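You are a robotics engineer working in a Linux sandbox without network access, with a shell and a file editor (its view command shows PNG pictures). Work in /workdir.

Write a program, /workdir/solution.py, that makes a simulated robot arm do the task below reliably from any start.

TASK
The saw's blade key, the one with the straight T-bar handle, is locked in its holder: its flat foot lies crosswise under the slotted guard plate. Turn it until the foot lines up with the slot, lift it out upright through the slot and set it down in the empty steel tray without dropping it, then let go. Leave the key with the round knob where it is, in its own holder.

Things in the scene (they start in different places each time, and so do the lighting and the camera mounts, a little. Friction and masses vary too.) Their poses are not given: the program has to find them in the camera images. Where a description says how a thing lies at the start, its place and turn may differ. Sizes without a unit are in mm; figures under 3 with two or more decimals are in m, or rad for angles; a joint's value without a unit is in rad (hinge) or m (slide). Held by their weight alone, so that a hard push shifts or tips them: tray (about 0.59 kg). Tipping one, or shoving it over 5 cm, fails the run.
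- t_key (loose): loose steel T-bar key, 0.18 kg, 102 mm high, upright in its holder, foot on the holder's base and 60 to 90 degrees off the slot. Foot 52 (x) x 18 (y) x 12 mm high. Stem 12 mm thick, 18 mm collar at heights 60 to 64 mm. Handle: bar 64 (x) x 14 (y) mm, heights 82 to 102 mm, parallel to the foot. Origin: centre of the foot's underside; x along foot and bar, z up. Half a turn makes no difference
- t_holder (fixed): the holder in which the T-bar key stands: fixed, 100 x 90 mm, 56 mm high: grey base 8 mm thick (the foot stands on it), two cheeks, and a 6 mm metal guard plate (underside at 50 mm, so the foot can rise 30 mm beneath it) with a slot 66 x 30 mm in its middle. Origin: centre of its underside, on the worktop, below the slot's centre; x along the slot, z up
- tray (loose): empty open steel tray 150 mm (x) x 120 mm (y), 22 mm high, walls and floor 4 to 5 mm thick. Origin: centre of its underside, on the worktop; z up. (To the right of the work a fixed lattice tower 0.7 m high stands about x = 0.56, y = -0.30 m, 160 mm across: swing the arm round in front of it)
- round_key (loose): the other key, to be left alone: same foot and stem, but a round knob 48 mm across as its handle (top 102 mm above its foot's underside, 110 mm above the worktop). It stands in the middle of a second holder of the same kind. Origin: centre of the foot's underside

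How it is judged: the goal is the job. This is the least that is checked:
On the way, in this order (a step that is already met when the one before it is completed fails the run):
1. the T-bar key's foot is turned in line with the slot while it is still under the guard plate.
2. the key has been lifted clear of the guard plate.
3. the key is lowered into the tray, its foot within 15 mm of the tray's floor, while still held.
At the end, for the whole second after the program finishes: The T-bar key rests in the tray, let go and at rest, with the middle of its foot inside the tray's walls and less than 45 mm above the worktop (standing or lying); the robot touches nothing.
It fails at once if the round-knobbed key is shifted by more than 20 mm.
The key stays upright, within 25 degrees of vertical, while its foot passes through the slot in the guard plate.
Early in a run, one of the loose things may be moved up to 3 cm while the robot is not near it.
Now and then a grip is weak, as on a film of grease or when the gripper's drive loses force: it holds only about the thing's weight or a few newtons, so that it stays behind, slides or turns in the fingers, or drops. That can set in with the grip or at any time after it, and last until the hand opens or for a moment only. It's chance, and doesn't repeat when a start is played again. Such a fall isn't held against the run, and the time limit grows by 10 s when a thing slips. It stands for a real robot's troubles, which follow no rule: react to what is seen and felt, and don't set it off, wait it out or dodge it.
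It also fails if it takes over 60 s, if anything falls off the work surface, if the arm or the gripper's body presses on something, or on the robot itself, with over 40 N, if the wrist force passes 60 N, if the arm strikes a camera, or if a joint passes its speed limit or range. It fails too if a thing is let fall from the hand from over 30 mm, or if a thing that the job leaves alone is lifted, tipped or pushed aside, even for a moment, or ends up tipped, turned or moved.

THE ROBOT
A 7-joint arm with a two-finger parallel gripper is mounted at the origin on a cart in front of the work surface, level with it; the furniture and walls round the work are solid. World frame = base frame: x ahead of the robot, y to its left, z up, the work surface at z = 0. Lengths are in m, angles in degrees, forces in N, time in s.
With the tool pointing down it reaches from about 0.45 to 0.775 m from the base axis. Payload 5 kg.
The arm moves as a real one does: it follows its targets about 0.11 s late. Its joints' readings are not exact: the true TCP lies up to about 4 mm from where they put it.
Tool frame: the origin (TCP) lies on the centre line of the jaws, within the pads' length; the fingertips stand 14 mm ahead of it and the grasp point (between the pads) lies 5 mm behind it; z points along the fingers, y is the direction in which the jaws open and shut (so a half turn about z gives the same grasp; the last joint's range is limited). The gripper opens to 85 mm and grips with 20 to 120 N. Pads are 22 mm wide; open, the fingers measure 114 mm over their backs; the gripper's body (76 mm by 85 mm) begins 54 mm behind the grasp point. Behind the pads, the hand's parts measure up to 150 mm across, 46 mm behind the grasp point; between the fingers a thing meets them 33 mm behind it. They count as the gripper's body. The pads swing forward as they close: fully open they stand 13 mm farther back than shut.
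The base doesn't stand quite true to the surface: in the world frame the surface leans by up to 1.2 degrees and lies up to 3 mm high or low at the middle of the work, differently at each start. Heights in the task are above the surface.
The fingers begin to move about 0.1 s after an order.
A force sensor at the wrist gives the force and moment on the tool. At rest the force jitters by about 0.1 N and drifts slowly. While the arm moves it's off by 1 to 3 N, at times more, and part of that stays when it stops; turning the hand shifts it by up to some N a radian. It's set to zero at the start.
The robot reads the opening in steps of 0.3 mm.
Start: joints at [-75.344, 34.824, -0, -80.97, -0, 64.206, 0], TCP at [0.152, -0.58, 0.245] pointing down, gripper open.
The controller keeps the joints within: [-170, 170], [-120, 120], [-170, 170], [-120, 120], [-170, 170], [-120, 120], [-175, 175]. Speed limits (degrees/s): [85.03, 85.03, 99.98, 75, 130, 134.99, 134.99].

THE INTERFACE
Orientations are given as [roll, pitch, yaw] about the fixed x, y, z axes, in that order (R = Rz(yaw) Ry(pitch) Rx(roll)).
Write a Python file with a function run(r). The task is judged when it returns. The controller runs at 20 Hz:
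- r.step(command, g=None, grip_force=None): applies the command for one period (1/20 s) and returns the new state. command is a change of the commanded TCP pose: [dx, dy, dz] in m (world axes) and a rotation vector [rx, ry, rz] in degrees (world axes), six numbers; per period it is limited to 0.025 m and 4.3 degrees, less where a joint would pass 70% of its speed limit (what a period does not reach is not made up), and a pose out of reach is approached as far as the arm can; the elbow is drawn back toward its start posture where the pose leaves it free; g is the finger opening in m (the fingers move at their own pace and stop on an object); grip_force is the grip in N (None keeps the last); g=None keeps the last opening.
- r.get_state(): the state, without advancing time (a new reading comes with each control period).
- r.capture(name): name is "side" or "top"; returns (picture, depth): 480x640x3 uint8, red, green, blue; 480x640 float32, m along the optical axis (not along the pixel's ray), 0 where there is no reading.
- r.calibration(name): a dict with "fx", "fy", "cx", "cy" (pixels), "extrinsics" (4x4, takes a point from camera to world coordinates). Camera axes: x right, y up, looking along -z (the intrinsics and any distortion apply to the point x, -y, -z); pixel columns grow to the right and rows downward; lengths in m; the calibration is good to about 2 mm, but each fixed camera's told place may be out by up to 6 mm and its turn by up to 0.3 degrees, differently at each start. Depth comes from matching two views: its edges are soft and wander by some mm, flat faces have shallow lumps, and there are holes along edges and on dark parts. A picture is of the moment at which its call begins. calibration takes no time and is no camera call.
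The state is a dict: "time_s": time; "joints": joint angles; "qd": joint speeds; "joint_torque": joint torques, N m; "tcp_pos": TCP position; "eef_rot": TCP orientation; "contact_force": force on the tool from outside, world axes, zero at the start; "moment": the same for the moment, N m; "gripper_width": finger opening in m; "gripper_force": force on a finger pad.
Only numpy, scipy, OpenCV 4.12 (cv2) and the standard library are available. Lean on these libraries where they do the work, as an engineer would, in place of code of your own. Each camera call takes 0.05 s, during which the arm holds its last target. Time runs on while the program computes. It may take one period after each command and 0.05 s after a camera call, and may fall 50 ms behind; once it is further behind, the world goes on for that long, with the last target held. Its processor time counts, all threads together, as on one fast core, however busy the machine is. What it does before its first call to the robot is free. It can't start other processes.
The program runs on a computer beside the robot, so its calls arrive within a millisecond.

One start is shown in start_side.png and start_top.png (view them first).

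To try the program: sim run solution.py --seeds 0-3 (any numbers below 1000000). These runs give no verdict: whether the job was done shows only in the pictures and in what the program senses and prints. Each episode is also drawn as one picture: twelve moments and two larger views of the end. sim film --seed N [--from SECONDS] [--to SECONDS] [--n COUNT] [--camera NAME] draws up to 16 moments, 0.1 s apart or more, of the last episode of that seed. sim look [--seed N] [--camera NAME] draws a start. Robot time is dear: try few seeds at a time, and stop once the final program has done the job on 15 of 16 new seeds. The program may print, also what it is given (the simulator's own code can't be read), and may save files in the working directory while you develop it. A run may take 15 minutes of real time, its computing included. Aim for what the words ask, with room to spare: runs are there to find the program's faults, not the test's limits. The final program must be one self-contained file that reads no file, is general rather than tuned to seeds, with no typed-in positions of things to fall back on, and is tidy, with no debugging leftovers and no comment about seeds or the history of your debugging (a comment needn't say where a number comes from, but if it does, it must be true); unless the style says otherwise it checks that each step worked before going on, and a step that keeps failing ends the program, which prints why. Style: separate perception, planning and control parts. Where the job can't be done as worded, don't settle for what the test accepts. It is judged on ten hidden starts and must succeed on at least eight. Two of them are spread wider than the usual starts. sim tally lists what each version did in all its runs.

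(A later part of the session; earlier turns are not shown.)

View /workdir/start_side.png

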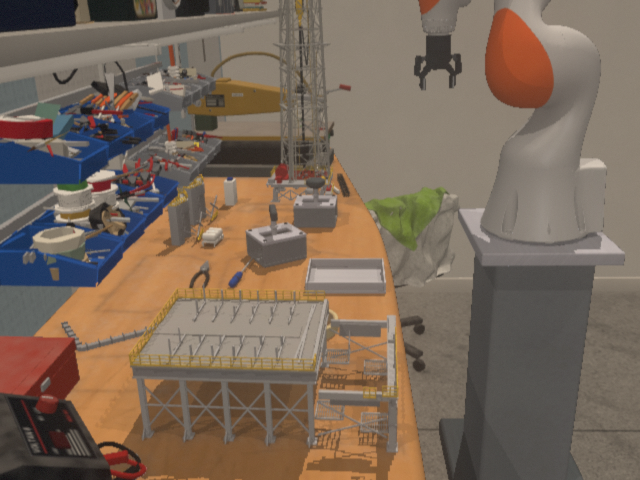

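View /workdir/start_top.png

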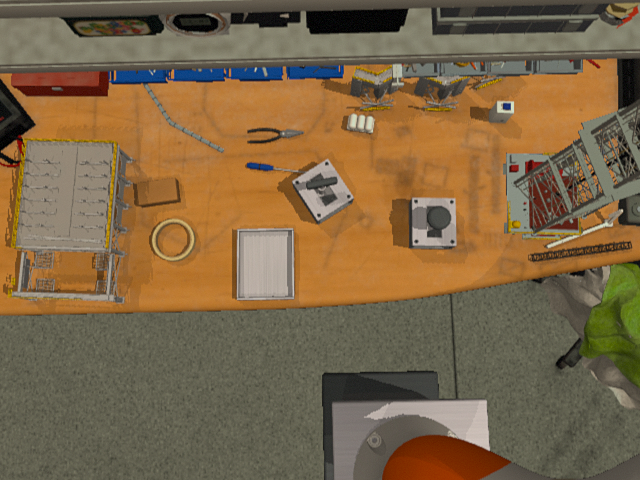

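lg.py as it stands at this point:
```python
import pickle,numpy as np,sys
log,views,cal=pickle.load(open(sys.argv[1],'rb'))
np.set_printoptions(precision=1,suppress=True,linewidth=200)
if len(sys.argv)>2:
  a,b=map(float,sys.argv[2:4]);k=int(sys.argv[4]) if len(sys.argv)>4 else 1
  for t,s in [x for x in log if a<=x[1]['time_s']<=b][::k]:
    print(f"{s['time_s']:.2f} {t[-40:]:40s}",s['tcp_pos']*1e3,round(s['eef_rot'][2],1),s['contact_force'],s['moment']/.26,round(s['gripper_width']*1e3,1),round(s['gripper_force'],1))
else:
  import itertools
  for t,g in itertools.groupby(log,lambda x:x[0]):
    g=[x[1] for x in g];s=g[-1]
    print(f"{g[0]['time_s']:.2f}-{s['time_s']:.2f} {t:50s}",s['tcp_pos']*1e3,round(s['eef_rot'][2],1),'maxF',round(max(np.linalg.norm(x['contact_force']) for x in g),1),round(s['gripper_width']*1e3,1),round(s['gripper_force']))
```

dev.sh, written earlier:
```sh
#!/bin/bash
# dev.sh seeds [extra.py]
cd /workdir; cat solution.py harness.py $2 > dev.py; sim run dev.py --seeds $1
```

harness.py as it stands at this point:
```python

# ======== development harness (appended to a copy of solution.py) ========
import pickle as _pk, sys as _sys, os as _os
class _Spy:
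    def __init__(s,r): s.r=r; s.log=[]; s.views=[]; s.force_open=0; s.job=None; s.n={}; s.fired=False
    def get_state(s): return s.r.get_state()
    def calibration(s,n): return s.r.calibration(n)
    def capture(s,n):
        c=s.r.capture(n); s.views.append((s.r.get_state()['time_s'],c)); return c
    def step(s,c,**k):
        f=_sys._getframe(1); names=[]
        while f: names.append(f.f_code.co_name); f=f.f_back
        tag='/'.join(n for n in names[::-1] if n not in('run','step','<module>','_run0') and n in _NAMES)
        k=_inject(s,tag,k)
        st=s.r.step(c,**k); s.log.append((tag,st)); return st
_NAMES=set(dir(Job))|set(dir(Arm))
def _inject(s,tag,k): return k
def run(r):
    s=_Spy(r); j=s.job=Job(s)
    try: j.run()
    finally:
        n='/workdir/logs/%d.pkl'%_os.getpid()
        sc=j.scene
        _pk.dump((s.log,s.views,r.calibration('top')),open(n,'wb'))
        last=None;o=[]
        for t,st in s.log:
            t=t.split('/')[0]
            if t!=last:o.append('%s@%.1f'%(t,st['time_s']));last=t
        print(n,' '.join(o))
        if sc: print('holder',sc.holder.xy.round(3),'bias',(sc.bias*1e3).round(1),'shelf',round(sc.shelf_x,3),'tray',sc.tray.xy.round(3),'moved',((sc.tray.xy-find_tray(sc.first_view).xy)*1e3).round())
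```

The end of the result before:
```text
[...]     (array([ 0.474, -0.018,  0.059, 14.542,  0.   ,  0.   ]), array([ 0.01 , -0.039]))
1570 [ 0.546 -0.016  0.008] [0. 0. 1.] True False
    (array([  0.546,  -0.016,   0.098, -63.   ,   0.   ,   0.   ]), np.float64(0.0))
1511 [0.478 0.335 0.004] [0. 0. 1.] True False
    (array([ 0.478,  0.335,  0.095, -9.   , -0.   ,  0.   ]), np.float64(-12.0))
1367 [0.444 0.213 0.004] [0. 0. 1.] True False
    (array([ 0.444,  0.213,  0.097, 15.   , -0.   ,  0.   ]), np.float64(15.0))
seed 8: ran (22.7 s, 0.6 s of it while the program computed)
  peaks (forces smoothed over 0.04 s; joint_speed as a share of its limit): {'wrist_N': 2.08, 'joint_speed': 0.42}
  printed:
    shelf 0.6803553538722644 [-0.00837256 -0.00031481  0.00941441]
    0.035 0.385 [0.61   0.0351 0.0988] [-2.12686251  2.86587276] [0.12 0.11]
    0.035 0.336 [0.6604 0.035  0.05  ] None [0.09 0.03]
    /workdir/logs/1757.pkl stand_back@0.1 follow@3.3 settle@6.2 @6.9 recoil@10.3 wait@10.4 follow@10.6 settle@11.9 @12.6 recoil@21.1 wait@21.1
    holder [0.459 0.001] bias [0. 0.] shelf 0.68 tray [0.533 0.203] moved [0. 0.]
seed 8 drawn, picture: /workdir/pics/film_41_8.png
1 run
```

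```bash
cd /workdir; python3 - <<'E'
s=open('harness.py').read()
s=s.replace("    try: j.run()\n","""    adv=j.advance
    def advance(view,key):
        print('  key %.1fs'%j.arm.state['time_s'],key.foot.round(3),key.axis.round(2),key.bar_direction.round(2),'tray',j.scene.tray.xy.round(3)); return adv(view,key)
    j.advance=advance
    sd=j.set_down
    def set_down(h):
        print('  carry to',j.scene.tray.xy.round(3),'pitch %.0f'%h.pitch); return sd(h)
    j.set_down=set_down
    it=Scene.in_tray
    def in_tray(sc,k):
        d=k.foot[:2]-sc.tray.xy
        print('  final foot in tray frame',(np.array([d@unit(sc.tray.yaw),d@unit(sc.tray.yaw+90),k.foot[2]])*1e3).round(),'axis',k.axis.round(2)); return it(sc,k)
    Scene.in_tray=in_tray
    try: j.run()
""").replace("t=t.split('/')[0]","t=t.replace('advance/','').split('/')[0]").replace("        k=_inject(s,tag,k)","        tag=tag.replace('advance/','').replace('set_down/set_down','set_down')\n        k=_inject(s,tag,k)")
open('harness.py','w').write(s)
E
./dev.sh 9-14 drop.py
```

```text
seed 9: ran (43.7 s, 1.45 s of it while the program computed)
  peaks (forces smoothed over 0.04 s; joint_speed as a share of its limit): {'wrist_N': 16.98, 'joint_speed': 0.46}
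  printed:
      key 2.5s [0.518 0.284 0.008] [0. 0. 1.] [ 0.78 -0.63  0.  ] tray [ 0.596 -0.094]
      carry to [ 0.617 -0.088] pitch -5
    injected drop at share 0.11
    18.7 s: the key slipped out of the fingers
      key 21.2s [0.493 0.223 0.002] [ 0.11 -0.74  0.66] [ 0.99  0.12 -0.03] tray [ 0.617 -0.088]
      carry to [ 0.617 -0.088] pitch -15
      final foot in tray frame [52.  2.  6.] axis [-0.95  0.31  0.05]
    41.6 s: done: the key rests in the tray
    /workdir/logs/1791.pkl stand_back@0.1 unlock@3.2 set_down@17.3 let_go_safely@18.8 stand_back@19.2 grip_stem@21.9 set_down@29.1 stand_back@39.1
    holder [0.526 0.288] bias [ 0.3 -3.2] shelf 0.693 tray [ 0.617 -0.088] moved [21.  6.]
seed 10: ran (41.78 s, 1.38 s of it while the program computed)
  peaks (forces smoothed over 0.04 s; joint_speed as a share of its limit): {'wrist_N': 9.16, 'joint_speed': 0.42}
  printed:
      key 2.5s [0.508 0.35  0.008] [0. 0. 1.] [0.71 0.71 0.  ] tray [0.467 0.035]
      carry to [0.473 0.014] pitch -0
    injected drop at share 0.07
    19.3 s: the key slipped out of the fingers
      key 22.6s [0.475 0.267 0.004] [-0.76 -0.65  0.04] [ 0.65 -0.76 -0.01] tray [0.473 0.014]
      carry to [0.473 0.014] pitch 5
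      final foot in tray frame [49.  3.  8.] axis [-1.    0.08  0.03]
    39.7 s: done: the key rests in the tray
    /workdir/logs/1795.pkl stand_back@0.1 unlock@3.2 set_down@18.0 let_go_safely@19.3 stand_back@19.7 grip_stem@23.3 set_down@29.8 stand_back@37.3
    holder [0.506 0.35 ] bias [-1.1 -3.2] shelf 0.686 tray [0.473 0.014] moved [  6. -21.]
seed 11: ran (41.43 s, 1.48 s of it while the program computed)
  peaks (forces smoothed over 0.04 s; joint_speed as a share of its limit): {'wrist_N': 20.82, 'joint_speed': 0.54}
  printed:
      key 2.5s [ 0.553 -0.014  0.008] [0. 0. 1.] [ 0.45 -0.89  0.  ] tray [0.449 0.236]
      carry to [0.44 0.26] pitch -1
    injected drop at share 0.37
    17.8 s: the key slipped out of the fingers
      key 20.6s [0.511 0.148 0.004] [0.53 0.85 0.01] [-0.85  0.53  0.01] tray [0.44 0.26]
      carry to [0.44 0.26] pitch -6
      final foot in tray frame [-56.   2.  11.] axis [ 1.   -0.01 -0.01]
    39.3 s: done: the key rests in the tray
    /workdir/logs/1794.pkl stand_back@0.1 unlock@3.2 set_down@15.9 let_go_safely@17.8 stand_back@18.2 grip_stem@21.3 set_down@28.5 stand_back@36.4
    holder [ 0.555 -0.014] bias [1.1 1.5] shelf 0.672 tray [0.44 0.26] moved [-9. 24.]
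seed 12: ran (64.54 s, 2.14 s of it while the program computed)
  peaks (forces smoothed over 0.04 s; joint_speed as a share of its limit): {'wrist_N': 7.95, 'joint_speed': 0.54}
  printed:
      key 2.5s [0.473 0.31  0.008] [0. 0. 1.] [ 0.71 -0.71  0.  ] tray [ 0.5   -0.043]
      carry to [ 0.488 -0.037] pitch -0
    injected drop at share 0.59
    18.5 s: the key slipped out of the fingers
      key 21.1s [0.639 0.088 0.013] [ 0.87 -0.45  0.18] [ 0.35  0.32 -0.88] tray [ 0.488 -0.034]
      key 32.3s [0.62  0.052 0.005] [ 0.94 -0.33  0.02] [ 0.33  0.94 -0.01] tray [ 0.488 -0.034]
      carry to [ 0.488 -0.034] pitch -13
    40.4 s: the key slipped out of the fingers
      key 43.6s [0.641 0.067 0.003] [ 0.74 -0.68  0.04] [ 0.68  0.73 -0.08] tray [ 0.488 -0.034]
    50.9 s: the grip is slack; gripping again
      carry to [ 0.488 -0.034] pitch -13
      final foot in tray frame [-54.   5.  10.] axis [ 1.   -0.05 -0.02]
    62.4 s: done: the key rests in the tray
    /workdir/logs/1792.pkl stand_back@0.1 unlock@3.2 set_down@16.1 let_go_safely@18.6 stand_back@18.9 topple@21.8 stand_back@28.7 grip_stem@33.0 set_down@39.7 let_go_safely@40.4 stand_back@40.8 grip_stem@44.3 set_down@52.1 stand_back@60.1
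    holder [0.477 0.312] bias [-2.3 -5.1] shelf 0.673 tray [ 0.488 -0.034] moved [-12.   9.]
seed 13: ran (44.24 s, 1.44 s of it while the program computed)
  peaks (forces smoothed over 0.04 s; joint_speed as a share of its limit): {'wrist_N': 7.89, 'joint_speed': 0.57}
  printed:
      key 2.8s [0.586 0.318 0.008] [0. 0. 1.] [0.31 0.95 0.  ] tray [ 0.557 -0.061]
    10.2 s: the grip is slack; gripping again
      carry to [ 0.551 -0.088] pitch -4
    injected drop at share 0.1
    21.0 s: the key slipped out of the fingers
      key 24.1s [0.614 0.197 0.004] [ 0.64 -0.77  0.01] [0.77 0.64 0.02] tray [ 0.551 -0.088]
      carry to [ 0.551 -0.088] pitch -7
      final foot in tray frame [-48.   1.   9.] axis [0.98 0.21 0.02]
    42.1 s: done: the key rests in the tray
    /workdir/logs/1829.pkl stand_back@0.1 unlock@3.5 set_down@19.6 let_go_safely@21.0 stand_back@21.4 grip_stem@24.9 set_down@31.6 stand_back@40.0
    holder [0.587 0.316] bias [-2.2 -3.7] shelf 0.687 tray [ 0.551 -0.088] moved [ -6. -27.]
seed 14: stopped at 27.66 s: the force at the wrist passed 60 N (27.66 s, 0.88 s of it while the program computed)
  peaks (forces smoothed over 0.04 s; joint_speed as a share of its limit): {'wrist_N': 60.32, 'joint_speed': 0.47}
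  printed:
      key 2.5s [0.479 0.232 0.008] [0. 0. 1.] [ 0.54 -0.84  0.  ] tray [ 0.584 -0.016]
      carry to [ 0.605 -0.022] pitch -6
    injected drop at share 0.64
    17.8 s: the key slipped out of the fingers
      key 20.4s [ 0.598 -0.01   0.007] [-0.5  -0.83  0.24] [ 0.84 -0.53 -0.08] tray [ 0.605 -0.022]
      carry to [ 0.605 -0.022] pitch -1
    27.5 s: the tool met something in its way
seed 9 drawn, picture: /workdir/pics/film_47_9.png
seed 10 drawn, picture: /workdir/pics/film_47_10.png
seed 11 drawn, picture: /workdir/pics/film_47_11.png
seed 12 drawn, picture: /workdir/pics/film_47_12.png
seed 13 drawn, picture: /workdir/pics/film_47_13.png
seed 14 drawn, picture: /workdir/pics/film_47_14.png
6 run
```

```bash
cd /workdir; python3 lg.py logs/1792.pkl 37.5 40.5 2; python3 lg.py logs/1792.pkl 49.6 52.3 2; python3 lg.py logs/1829.pkl 9.4 11.2; sim film --seed 14 --from 24 --to 27.6 --n 9
```

View /workdir/pics/film_47_14.png

```text
37.51 grip_stem/feel_down                      [653.4  33.8  24.9] -19.6 [ 0.3 -0.3  0.1] [ 0.3  0.6 -0.1] 45.1 0.0
37.61 grip_stem/feel_down                      [653.5  33.7  24.2] -19.6 [-0.  -0.3  0.1] [ 0.3  0.6 -0.1] 45.1 0.0
37.71 grip_stem/feel_down                      [653.4  33.8  23.3] -19.6 [ 0.  -0.4  0.3] [ 0.3  0.6 -0.1] 45.1 0.0
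37.81 grip_stem/feel_down                      [653.5  33.8  22.5] -19.6 [ 0.2 -0.6  0.2] [ 0.3  0.6 -0. ] 45.1 0.0
37.91 grip_stem/feel_down                      [653.5  33.7  21.7] -19.6 [ 0.3 -0.4 -0.2] [ 0.3  0.6 -0.1] 45.1 0.0
38.01 grip_stem/feel_down                      [653.5  33.8  21. ] -19.6 [ 0.3 -0.5 -0.1] [ 0.3  0.6 -0.1] 45.1 0.0
38.11 grip_stem/feel_down                      [653.5  33.7  20.1] -19.6 [ 0.2 -0.3  0. ] [ 0.3  0.6 -0.1] 45.1 0.0
38.21 grip_stem/feel_down                      [653.5  33.7  19.4] -19.6 [ 0.1 -0.4  0.1] [ 0.3  0.6 -0. ] 45.1 0.1
38.31 grip_stem/feel_down/recoil               [653.6  33.7  18.8] -19.6 [-2.3 -0.3  9.8] [-0.9  2.1 -0.3] 45.1 5.3
38.41 grip_stem/move/follow                    [653.6  33.7  19.8] -19.6 [ 0.4 -0.4  0.3] [ 0.3  0.6 -0. ] 45.1 0.0
38.51 grip_stem/move/follow                    [653.4  33.8  20.5] -19.6 [ 0.1 -0.4  0.1] [ 0.3  0.7 -0. ] 45.1 0.0
38.61 grip_stem/wait                           [653.5  33.8  22.5] -19.6 [ 0.2 -0.3  0.7] [ 0.2  0.6 -0.1] 45.1 0.0
38.71 grip_stem/wait                           [653.5  33.8  23.1] -19.6 [ 0.2 -0.4  0.1] [ 0.3  0.6 -0.1] 45.1 0.0
38.81 grip_stem/take_hold/grip                 [653.5  33.7  23.2] -19.6 [ 0.2 -0.4  0. ] [ 0.3  0.7 -0.1] 45.1 0.0
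38.91 grip_stem/take_hold/grip                 [653.5  33.8  23.2] -19.6 [ 0.2 -0.4 -0.2] [ 0.3  0.6 -0.1] 31.9 0.0
39.01 grip_stem/take_hold/grip                 [653.4  33.7  23.2] -19.6 [ 0.2 -0.3  0.1] [ 0.3  0.6 -0. ] 16.6 0.0
39.11 grip_stem/take_hold/grip                 [653.5  33.8  23.2] -19.6 [ 0.1 -0.3  1.4] [0.2 0.6 0. ] 10.9 22.4
39.21 grip_stem/take_hold/grip                 [653.5  33.7  23.3] -19.6 [ 0.1 -0.3  1.4] [0.2 0.5 0. ] 10.9 22.4
39.31 grip_stem/take_hold/grip/wait            [653.7  33.7  23.4] -19.6 [-0.4 -0.5  5.7] [ 0.1  0.6 -0.1] 8.0 88.7
39.41 grip_stem/take_hold/grip/wait            [653.6  33.8  23.4] -19.6 [-0.5 -0.4  5.7] [ 0.   0.5 -0.1] 8.0 88.8
39.51 grip_stem/take_hold/grip/wait            [653.7  33.8  23.4] -19.6 [-0.4 -0.4  5.8] [ 0.   0.5 -0.1] 8.0 88.8
39.61 grip_stem/take_hold/grip/wait            [653.6  33.8  23.4] -19.6 [-0.4 -0.4  5.7] [ 0.   0.5 -0.1] 8.0 88.8
39.71 set_down/follow                          [653.5  33.8  23.8] -19.6 [ 0.1 -0.5 -3.1] [ 0.3  1.  -0. ] 8.0 88.0
39.81 set_down/follow                          [653.2  33.7  27.7] -19.6 [ 0.6 -0.9 -3.3] [ 0.3  1.  -0. ] 8.0 88.0
39.91 set_down/follow                          [653.2  33.7  36.4] -19.6 [ 0.5 -0.  -3.7] [ 0.3  0.9 -0. ] 8.0 88.0
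40.01 set_down/follow                          [653.4  33.7  49. ] -19.6 [ 0.5 -0.1 -3.3] [ 0.4  1.  -0.1] 8.0 88.0
40.11 set_down/follow                          [653.5  33.8  63.3] -19.6 [-0.   0.5 -2.1] [ 0.4  1.  -0. ] 8.0 87.9
40.21 set_down/follow                          [653.5  33.7  76.7] -19.7 [-0.5  0.6 -1.4] [ 0.4  1.3 -0. ] 9.8 46.0
40.31 set_down/follow                          [653.4  33.7  90. ] -19.8 [-0.4 -0.3 -1.1] [ 0.2  1.2 -0.1] 11.2 11.5
40.41 let_go_safely/open                       [653.6  33.7 104.1] -19.9 [-0.8 -0.3  1.7] [ 0.3  1.2 -0. ] 0.3 0.0
49.64 grip_stem/feel_down                      [666.3  36.3  21.9] -43.0 [-0.8 -0.2  4.2] [-0.1  1.  -0.1] 32.1 2.1
49.74 grip_stem/feel_down                      [666.2  36.3  22.4] -43.0 [-0.4  0.   0.7] [ 0.5  0.9 -0. ] 32.1 0.0
49.84 grip_stem/move/follow                    [666.3  36.2  22.8] -43.0 [-0.1 -0.  -0.5] [ 0.5  0.8 -0. ] 31.9 0.0
49.94 grip_stem/move/follow                    [666.2  36.2  24.6] -43.0 [-0.  -0.3  0.8] [ 0.5  0.8 -0. ] 31.9 0.0
50.04 grip_stem/wait                           [666.3  36.3  25.9] -43.0 [ 0.  -0.3  0.3] [ 0.5  0.8 -0. ] 31.9 0.0
50.14 grip_stem/take_hold/grip                 [666.2  36.3  26.1] -43.0 [-0.  -0.2 -0.1] [ 0.4  0.8 -0. ] 31.9 0.0
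50.24 grip_stem/take_hold/grip                 [666.2  36.3  26.1] -43.0 [ 0.  -0.2 -0.2] [ 0.5  0.8 -0. ] 26.1 0.0
50.34 grip_stem/take_hold/grip                 [666.3  36.3  26.1] -43.0 [-5.9 -5.1  4.7] [-4.1  4.1 -1. ] 11.2 9.6
50.44 grip_stem/take_hold/grip                 [666.3  36.2  26.3] -43.0 [0.6 0.6 1.6] [0.9 0.2 0.1] 10.6 23.4
50.54 grip_stem/take_hold/grip                 [666.2  36.1  26.2] -43.0 [0.5 0.3 1.6] [0.7 0.2 0.1] 10.6 23.4
50.64 grip_stem/take_hold/grip/wait            [666.2  36.1  26.2] -43.0 [0.3 0.3 0.6] [0.9 0.4 0.1] 11.5 8.8
50.74 grip_stem/take_hold/grip/wait            [666.1  36.2  26.2] -43.0 [0.4 0.4 0.5] [0.9 0.4 0.1] 11.5 8.8
50.84 grip_stem/take_hold/grip/wait            [666.1  36.1  26.2] -43.0 [0.5 0.4 0.7] [0.9 0.4 0.1] 11.5 8.5
50.94 grip_stem/take_hold/grip/wait            [666.2  36.1  26.2] -43.0 [0.5 0.3 0.6] [0.9 0.4 0.1] 11.5 8.4
51.04 grip_stem/take_hold/open/wait            [666.1  36.1  26.2] -43.0 [0.5 0.4 0.6] [0.8 0.4 0.1] 11.5 8.4
51.14 grip_stem/take_hold/open/wait            [666.1  36.1  26.1] -43.0 [ 0.  -0.3  0. ] [ 0.5  0.8 -0. ] 24.7 0.0
51.24 grip_stem/take_hold/grip                 [666.1  36.   26.1] -43.0 [ 0.  -0.2  0. ] [ 0.5  0.8 -0. ] 31.9 0.0
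51.34 grip_stem/take_hold/grip                 [666.1  36.1  26.2] -43.0 [ 0.1 -0.2 -0.1] [ 0.5  0.8 -0. ] 26.1 0.0
51.44 grip_stem/take_hold/grip                 [666.1  36.1  26.2] -43.0 [2.4 1.5 2.4] [ 0.2  0.2 -0. ] 11.2 9.1
51.54 grip_stem/take_hold/grip                 [666.1  36.1  26.2] -43.0 [-0.6 -0.2  1.9] [ 0.3  1.1 -0.1] 10.6 23.6
51.64 grip_stem/take_hold/grip                 [666.1  36.1  26.2] -43.0 [-0.7 -0.2  1.9] [ 0.3  1.  -0.1] 10.6 23.6
51.74 grip_stem/take_hold/grip/wait            [666.3  36.1  26.4] -43.0 [-0.3 -0.1  5.5] [0.1 0.3 0.1] 7.7 89.4
51.84 grip_stem/take_hold/grip/wait            [666.3  36.1  26.4] -43.0 [-0.3 -0.1  5.5] [0.2 0.3 0.1] 7.7 89.4
51.94 grip_stem/take_hold/grip/wait            [666.3  36.1  26.4] -43.0 [-0.4 -0.1  5.5] [0.2 0.3 0.1] 7.7 89.4
52.04 grip_stem/take_hold/grip/wait            [666.3  36.1  26.4] -43.0 [-0.3 -0.1  5.6] [0.2 0.3 0.1] 7.7 89.4
52.14 set_down/follow                          [666.2  36.   26.8] -43.0 [ 0.1 -0.6 -3.9] [ 0.6  1.3 -0. ] 7.7 88.7
52.24 set_down/follow                          [665.8  35.9  30.6] -42.9 [ 0.1 -0.5 -3.1] [ 0.7  1.2 -0.1] 7.7 88.7
9.44 unlock/grip_bar/take_hold/grip           [586.  318.   99.4] 72.0 [ 1.9 -0.8 -0.1] [-0.3  0.   0.2] 51.1 0.0
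9.49 unlock/grip_bar/take_hold/grip           [586.  318.   99.4] 72.0 [ 1.9 -0.8 -0.1] [-0.3  0.1  0.2] 43.3 0.0
9.54 unlock/grip_bar/take_hold/grip           [585.9 318.   99.4] 72.0 [ 1.9 -0.9 -0.1] [-0.3  0.   0.3] 35.6 0.0
9.59 unlock/grip_bar/take_hold/grip           [585.9 318.   99.4] 72.0 [ 1.9 -0.8  0. ] [-0.3  0.   0.2] 27.8 0.0
9.64 unlock/grip_bar/take_hold/grip           [586.  318.   99.4] 72.0 [ 1.9 -0.9 -0. ] [-0.3  0.   0.2] 19.8 0.0
9.69 unlock/grip_bar/take_hold/grip           [586.  318.1  99.4] 72.0 [ 2.7 -0.1  2.3] [0.3 0.4 0.3] 13.5 26.1
9.74 unlock/grip_bar/take_hold/grip           [586.  318.   99.5] 72.0 [ 1.8 -1.   2.4] [-0.2  0.3  0.3] 13.5 26.3
9.79 unlock/grip_bar/take_hold/grip           [586.  318.   99.4] 72.0 [ 1.8 -0.9  2.2] [-0.2  0.3  0.3] 13.5 26.3
9.84 unlock/grip_bar/take_hold/grip           [586.  318.   99.5] 72.0 [ 1.9 -1.   2.1] [-0.2  0.3  0.3] 13.5 26.3
9.89 unlock/grip_bar/take_hold/grip/wait      [586.2 318.1  99.6] 72.0 [ 2.1 -0.9  4.4] [-0.1 -0.   0.2] 12.3 89.7
9.94 unlock/grip_bar/take_hold/grip/wait      [586.1 318.1  99.6] 72.0 [ 2.  -1.   1.4] [-0.1 -0.3  0.2] 13.2 38.6
9.99 unlock/grip_bar/take_hold/grip/wait      [586.  318.   99.5] 72.0 [ 2.3 -0.7  1.5] [-0.1 -0.4  0.2] 13.8 15.3
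10.04 unlock/grip_bar/take_hold/grip/wait      [586.  318.1  99.4] 72.0 [ 2.3 -0.8  1.4] [-0.1 -0.3  0.2] 13.8 13.1
10.09 unlock/grip_bar/take_hold/grip/wait      [586.  318.1  99.5] 72.0 [ 2.3 -0.7  1.4] [-0.1 -0.3  0.2] 13.8 12.8
10.14 unlock/grip_bar/take_hold/grip/wait      [586.1 318.   99.5] 72.0 [ 2.4 -0.8  1.3] [-0.1 -0.4  0.2] 13.8 12.7
10.19 unlock/grip_bar/take_hold/grip/wait      [586.1 318.1  99.5] 72.0 [ 2.4 -0.7  1.4] [-0.1 -0.4  0.2] 13.8 12.7
10.24 unlock/grip_bar/take_hold/grip/wait      [586.1 318.1  99.5] 72.0 [ 2.4 -0.7  1.5] [-0.1 -0.3  0.2] 13.8 12.7
10.29 unlock/grip_bar/take_hold/open           [586.1 318.   99.5] 72.0 [ 2.3 -0.7  1.4] [-0.1 -0.4  0.2] 13.8 12.7
10.34 unlock/grip_bar/take_hold/open/wait      [586.1 318.   99.5] 72.0 [ 2.4 -0.7  1.6] [-0.2 -0.4  0.2] 13.8 12.7
10.39 unlock/grip_bar/take_hold/open/wait      [586.  318.   99.5] 72.0 [ 1.8 -1.   0.1] [-0.3  0.1  0.2] 19.8 0.0
10.44 unlock/grip_bar/take_hold/open/wait      [586.  318.   99.4] 72.0 [ 1.9 -0.8  0.1] [-0.3  0.   0.2] 27.0 0.0
10.49 unlock/grip_bar/take_hold/open/wait      [586.  318.   99.4] 72.0 [ 1.9 -0.9  0.1] [-0.3  0.   0.2] 31.9 0.0
10.54 unlock/grip_bar/take_hold/grip           [585.9 318.   99.3] 72.0 [ 1.9 -0.9  0.1] [-0.3  0.1  0.2] 31.9 0.0
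10.59 unlock/grip_bar/take_hold/grip           [586.  318.   99.4] 72.0 [ 1.9 -0.9  0.1] [-0.3  0.   0.2] 31.9 0.0
10.64 unlock/grip_bar/take_hold/grip           [586.  318.   99.4] 72.0 [ 1.9 -0.9 -0.1] [-0.3  0.   0.2] 26.1 0.0
10.69 unlock/grip_bar/take_hold/grip           [586.  318.   99.4] 72.0 [ 1.9 -0.8 -0. ] [-0.3  0.1  0.3] 18.7 0.0
10.74 unlock/grip_bar/take_hold/grip           [586.1 318.   99.4] 72.0 [ 1.4 -1.8  0.3] [-0.7  0.2  0.2] 13.5 22.4
10.79 unlock/grip_bar/take_hold/grip           [586.  318.1  99.5] 72.0 [ 2.2 -0.8  1.2] [-0.2 -0.1  0.2] 13.5 22.8
10.84 unlock/grip_bar/take_hold/grip           [586.  318.   99.5] 72.0 [ 2.2 -0.8  1.3] [-0.2 -0.2  0.2] 13.5 22.8
10.89 unlock/grip_bar/take_hold/grip           [586.  318.1  99.5] 72.0 [ 2.1 -0.8  1.3] [-0.2 -0.1  0.2] 13.5 22.8
10.94 unlock/grip_bar/take_hold/grip/wait      [586.2 318.1  99.6] 72.0 [ 2.4 -0.5  3.1] [ 0.1 -0.3  0.2] 12.3 89.3
10.99 unlock/grip_bar/take_hold/grip/wait      [586.2 318.1  99.6] 72.0 [ 2.6 -0.7  4.3] [ 0.1 -0.5  0.2] 12.3 89.4
11.04 unlock/grip_bar/take_hold/grip/wait      [586.1 318.1  99.6] 72.0 [ 2.6 -0.5  4.3] [ 0.1 -0.5  0.2] 12.3 89.4
11.09 unlock/grip_bar/take_hold/grip/wait      [586.1 318.1  99.6] 72.0 [ 2.5 -0.5  4.5] [ 0.1 -0.5  0.2] 12.3 89.4
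11.14 unlock/grip_bar/take_hold/grip/wait      [586.1 318.1  99.6] 72.0 [ 2.6 -0.5  4.4] [ 0.1 -0.5  0.2] 12.3 89.4
11.19 unlock/grip_bar/take_hold/grip/wait      [586.2 318.1  99.7] 72.0 [ 2.6 -0.6  4.5] [ 0.1 -0.5  0.2] 12.3 89.4
picture: /workdir/pics/part_0_14.png
```

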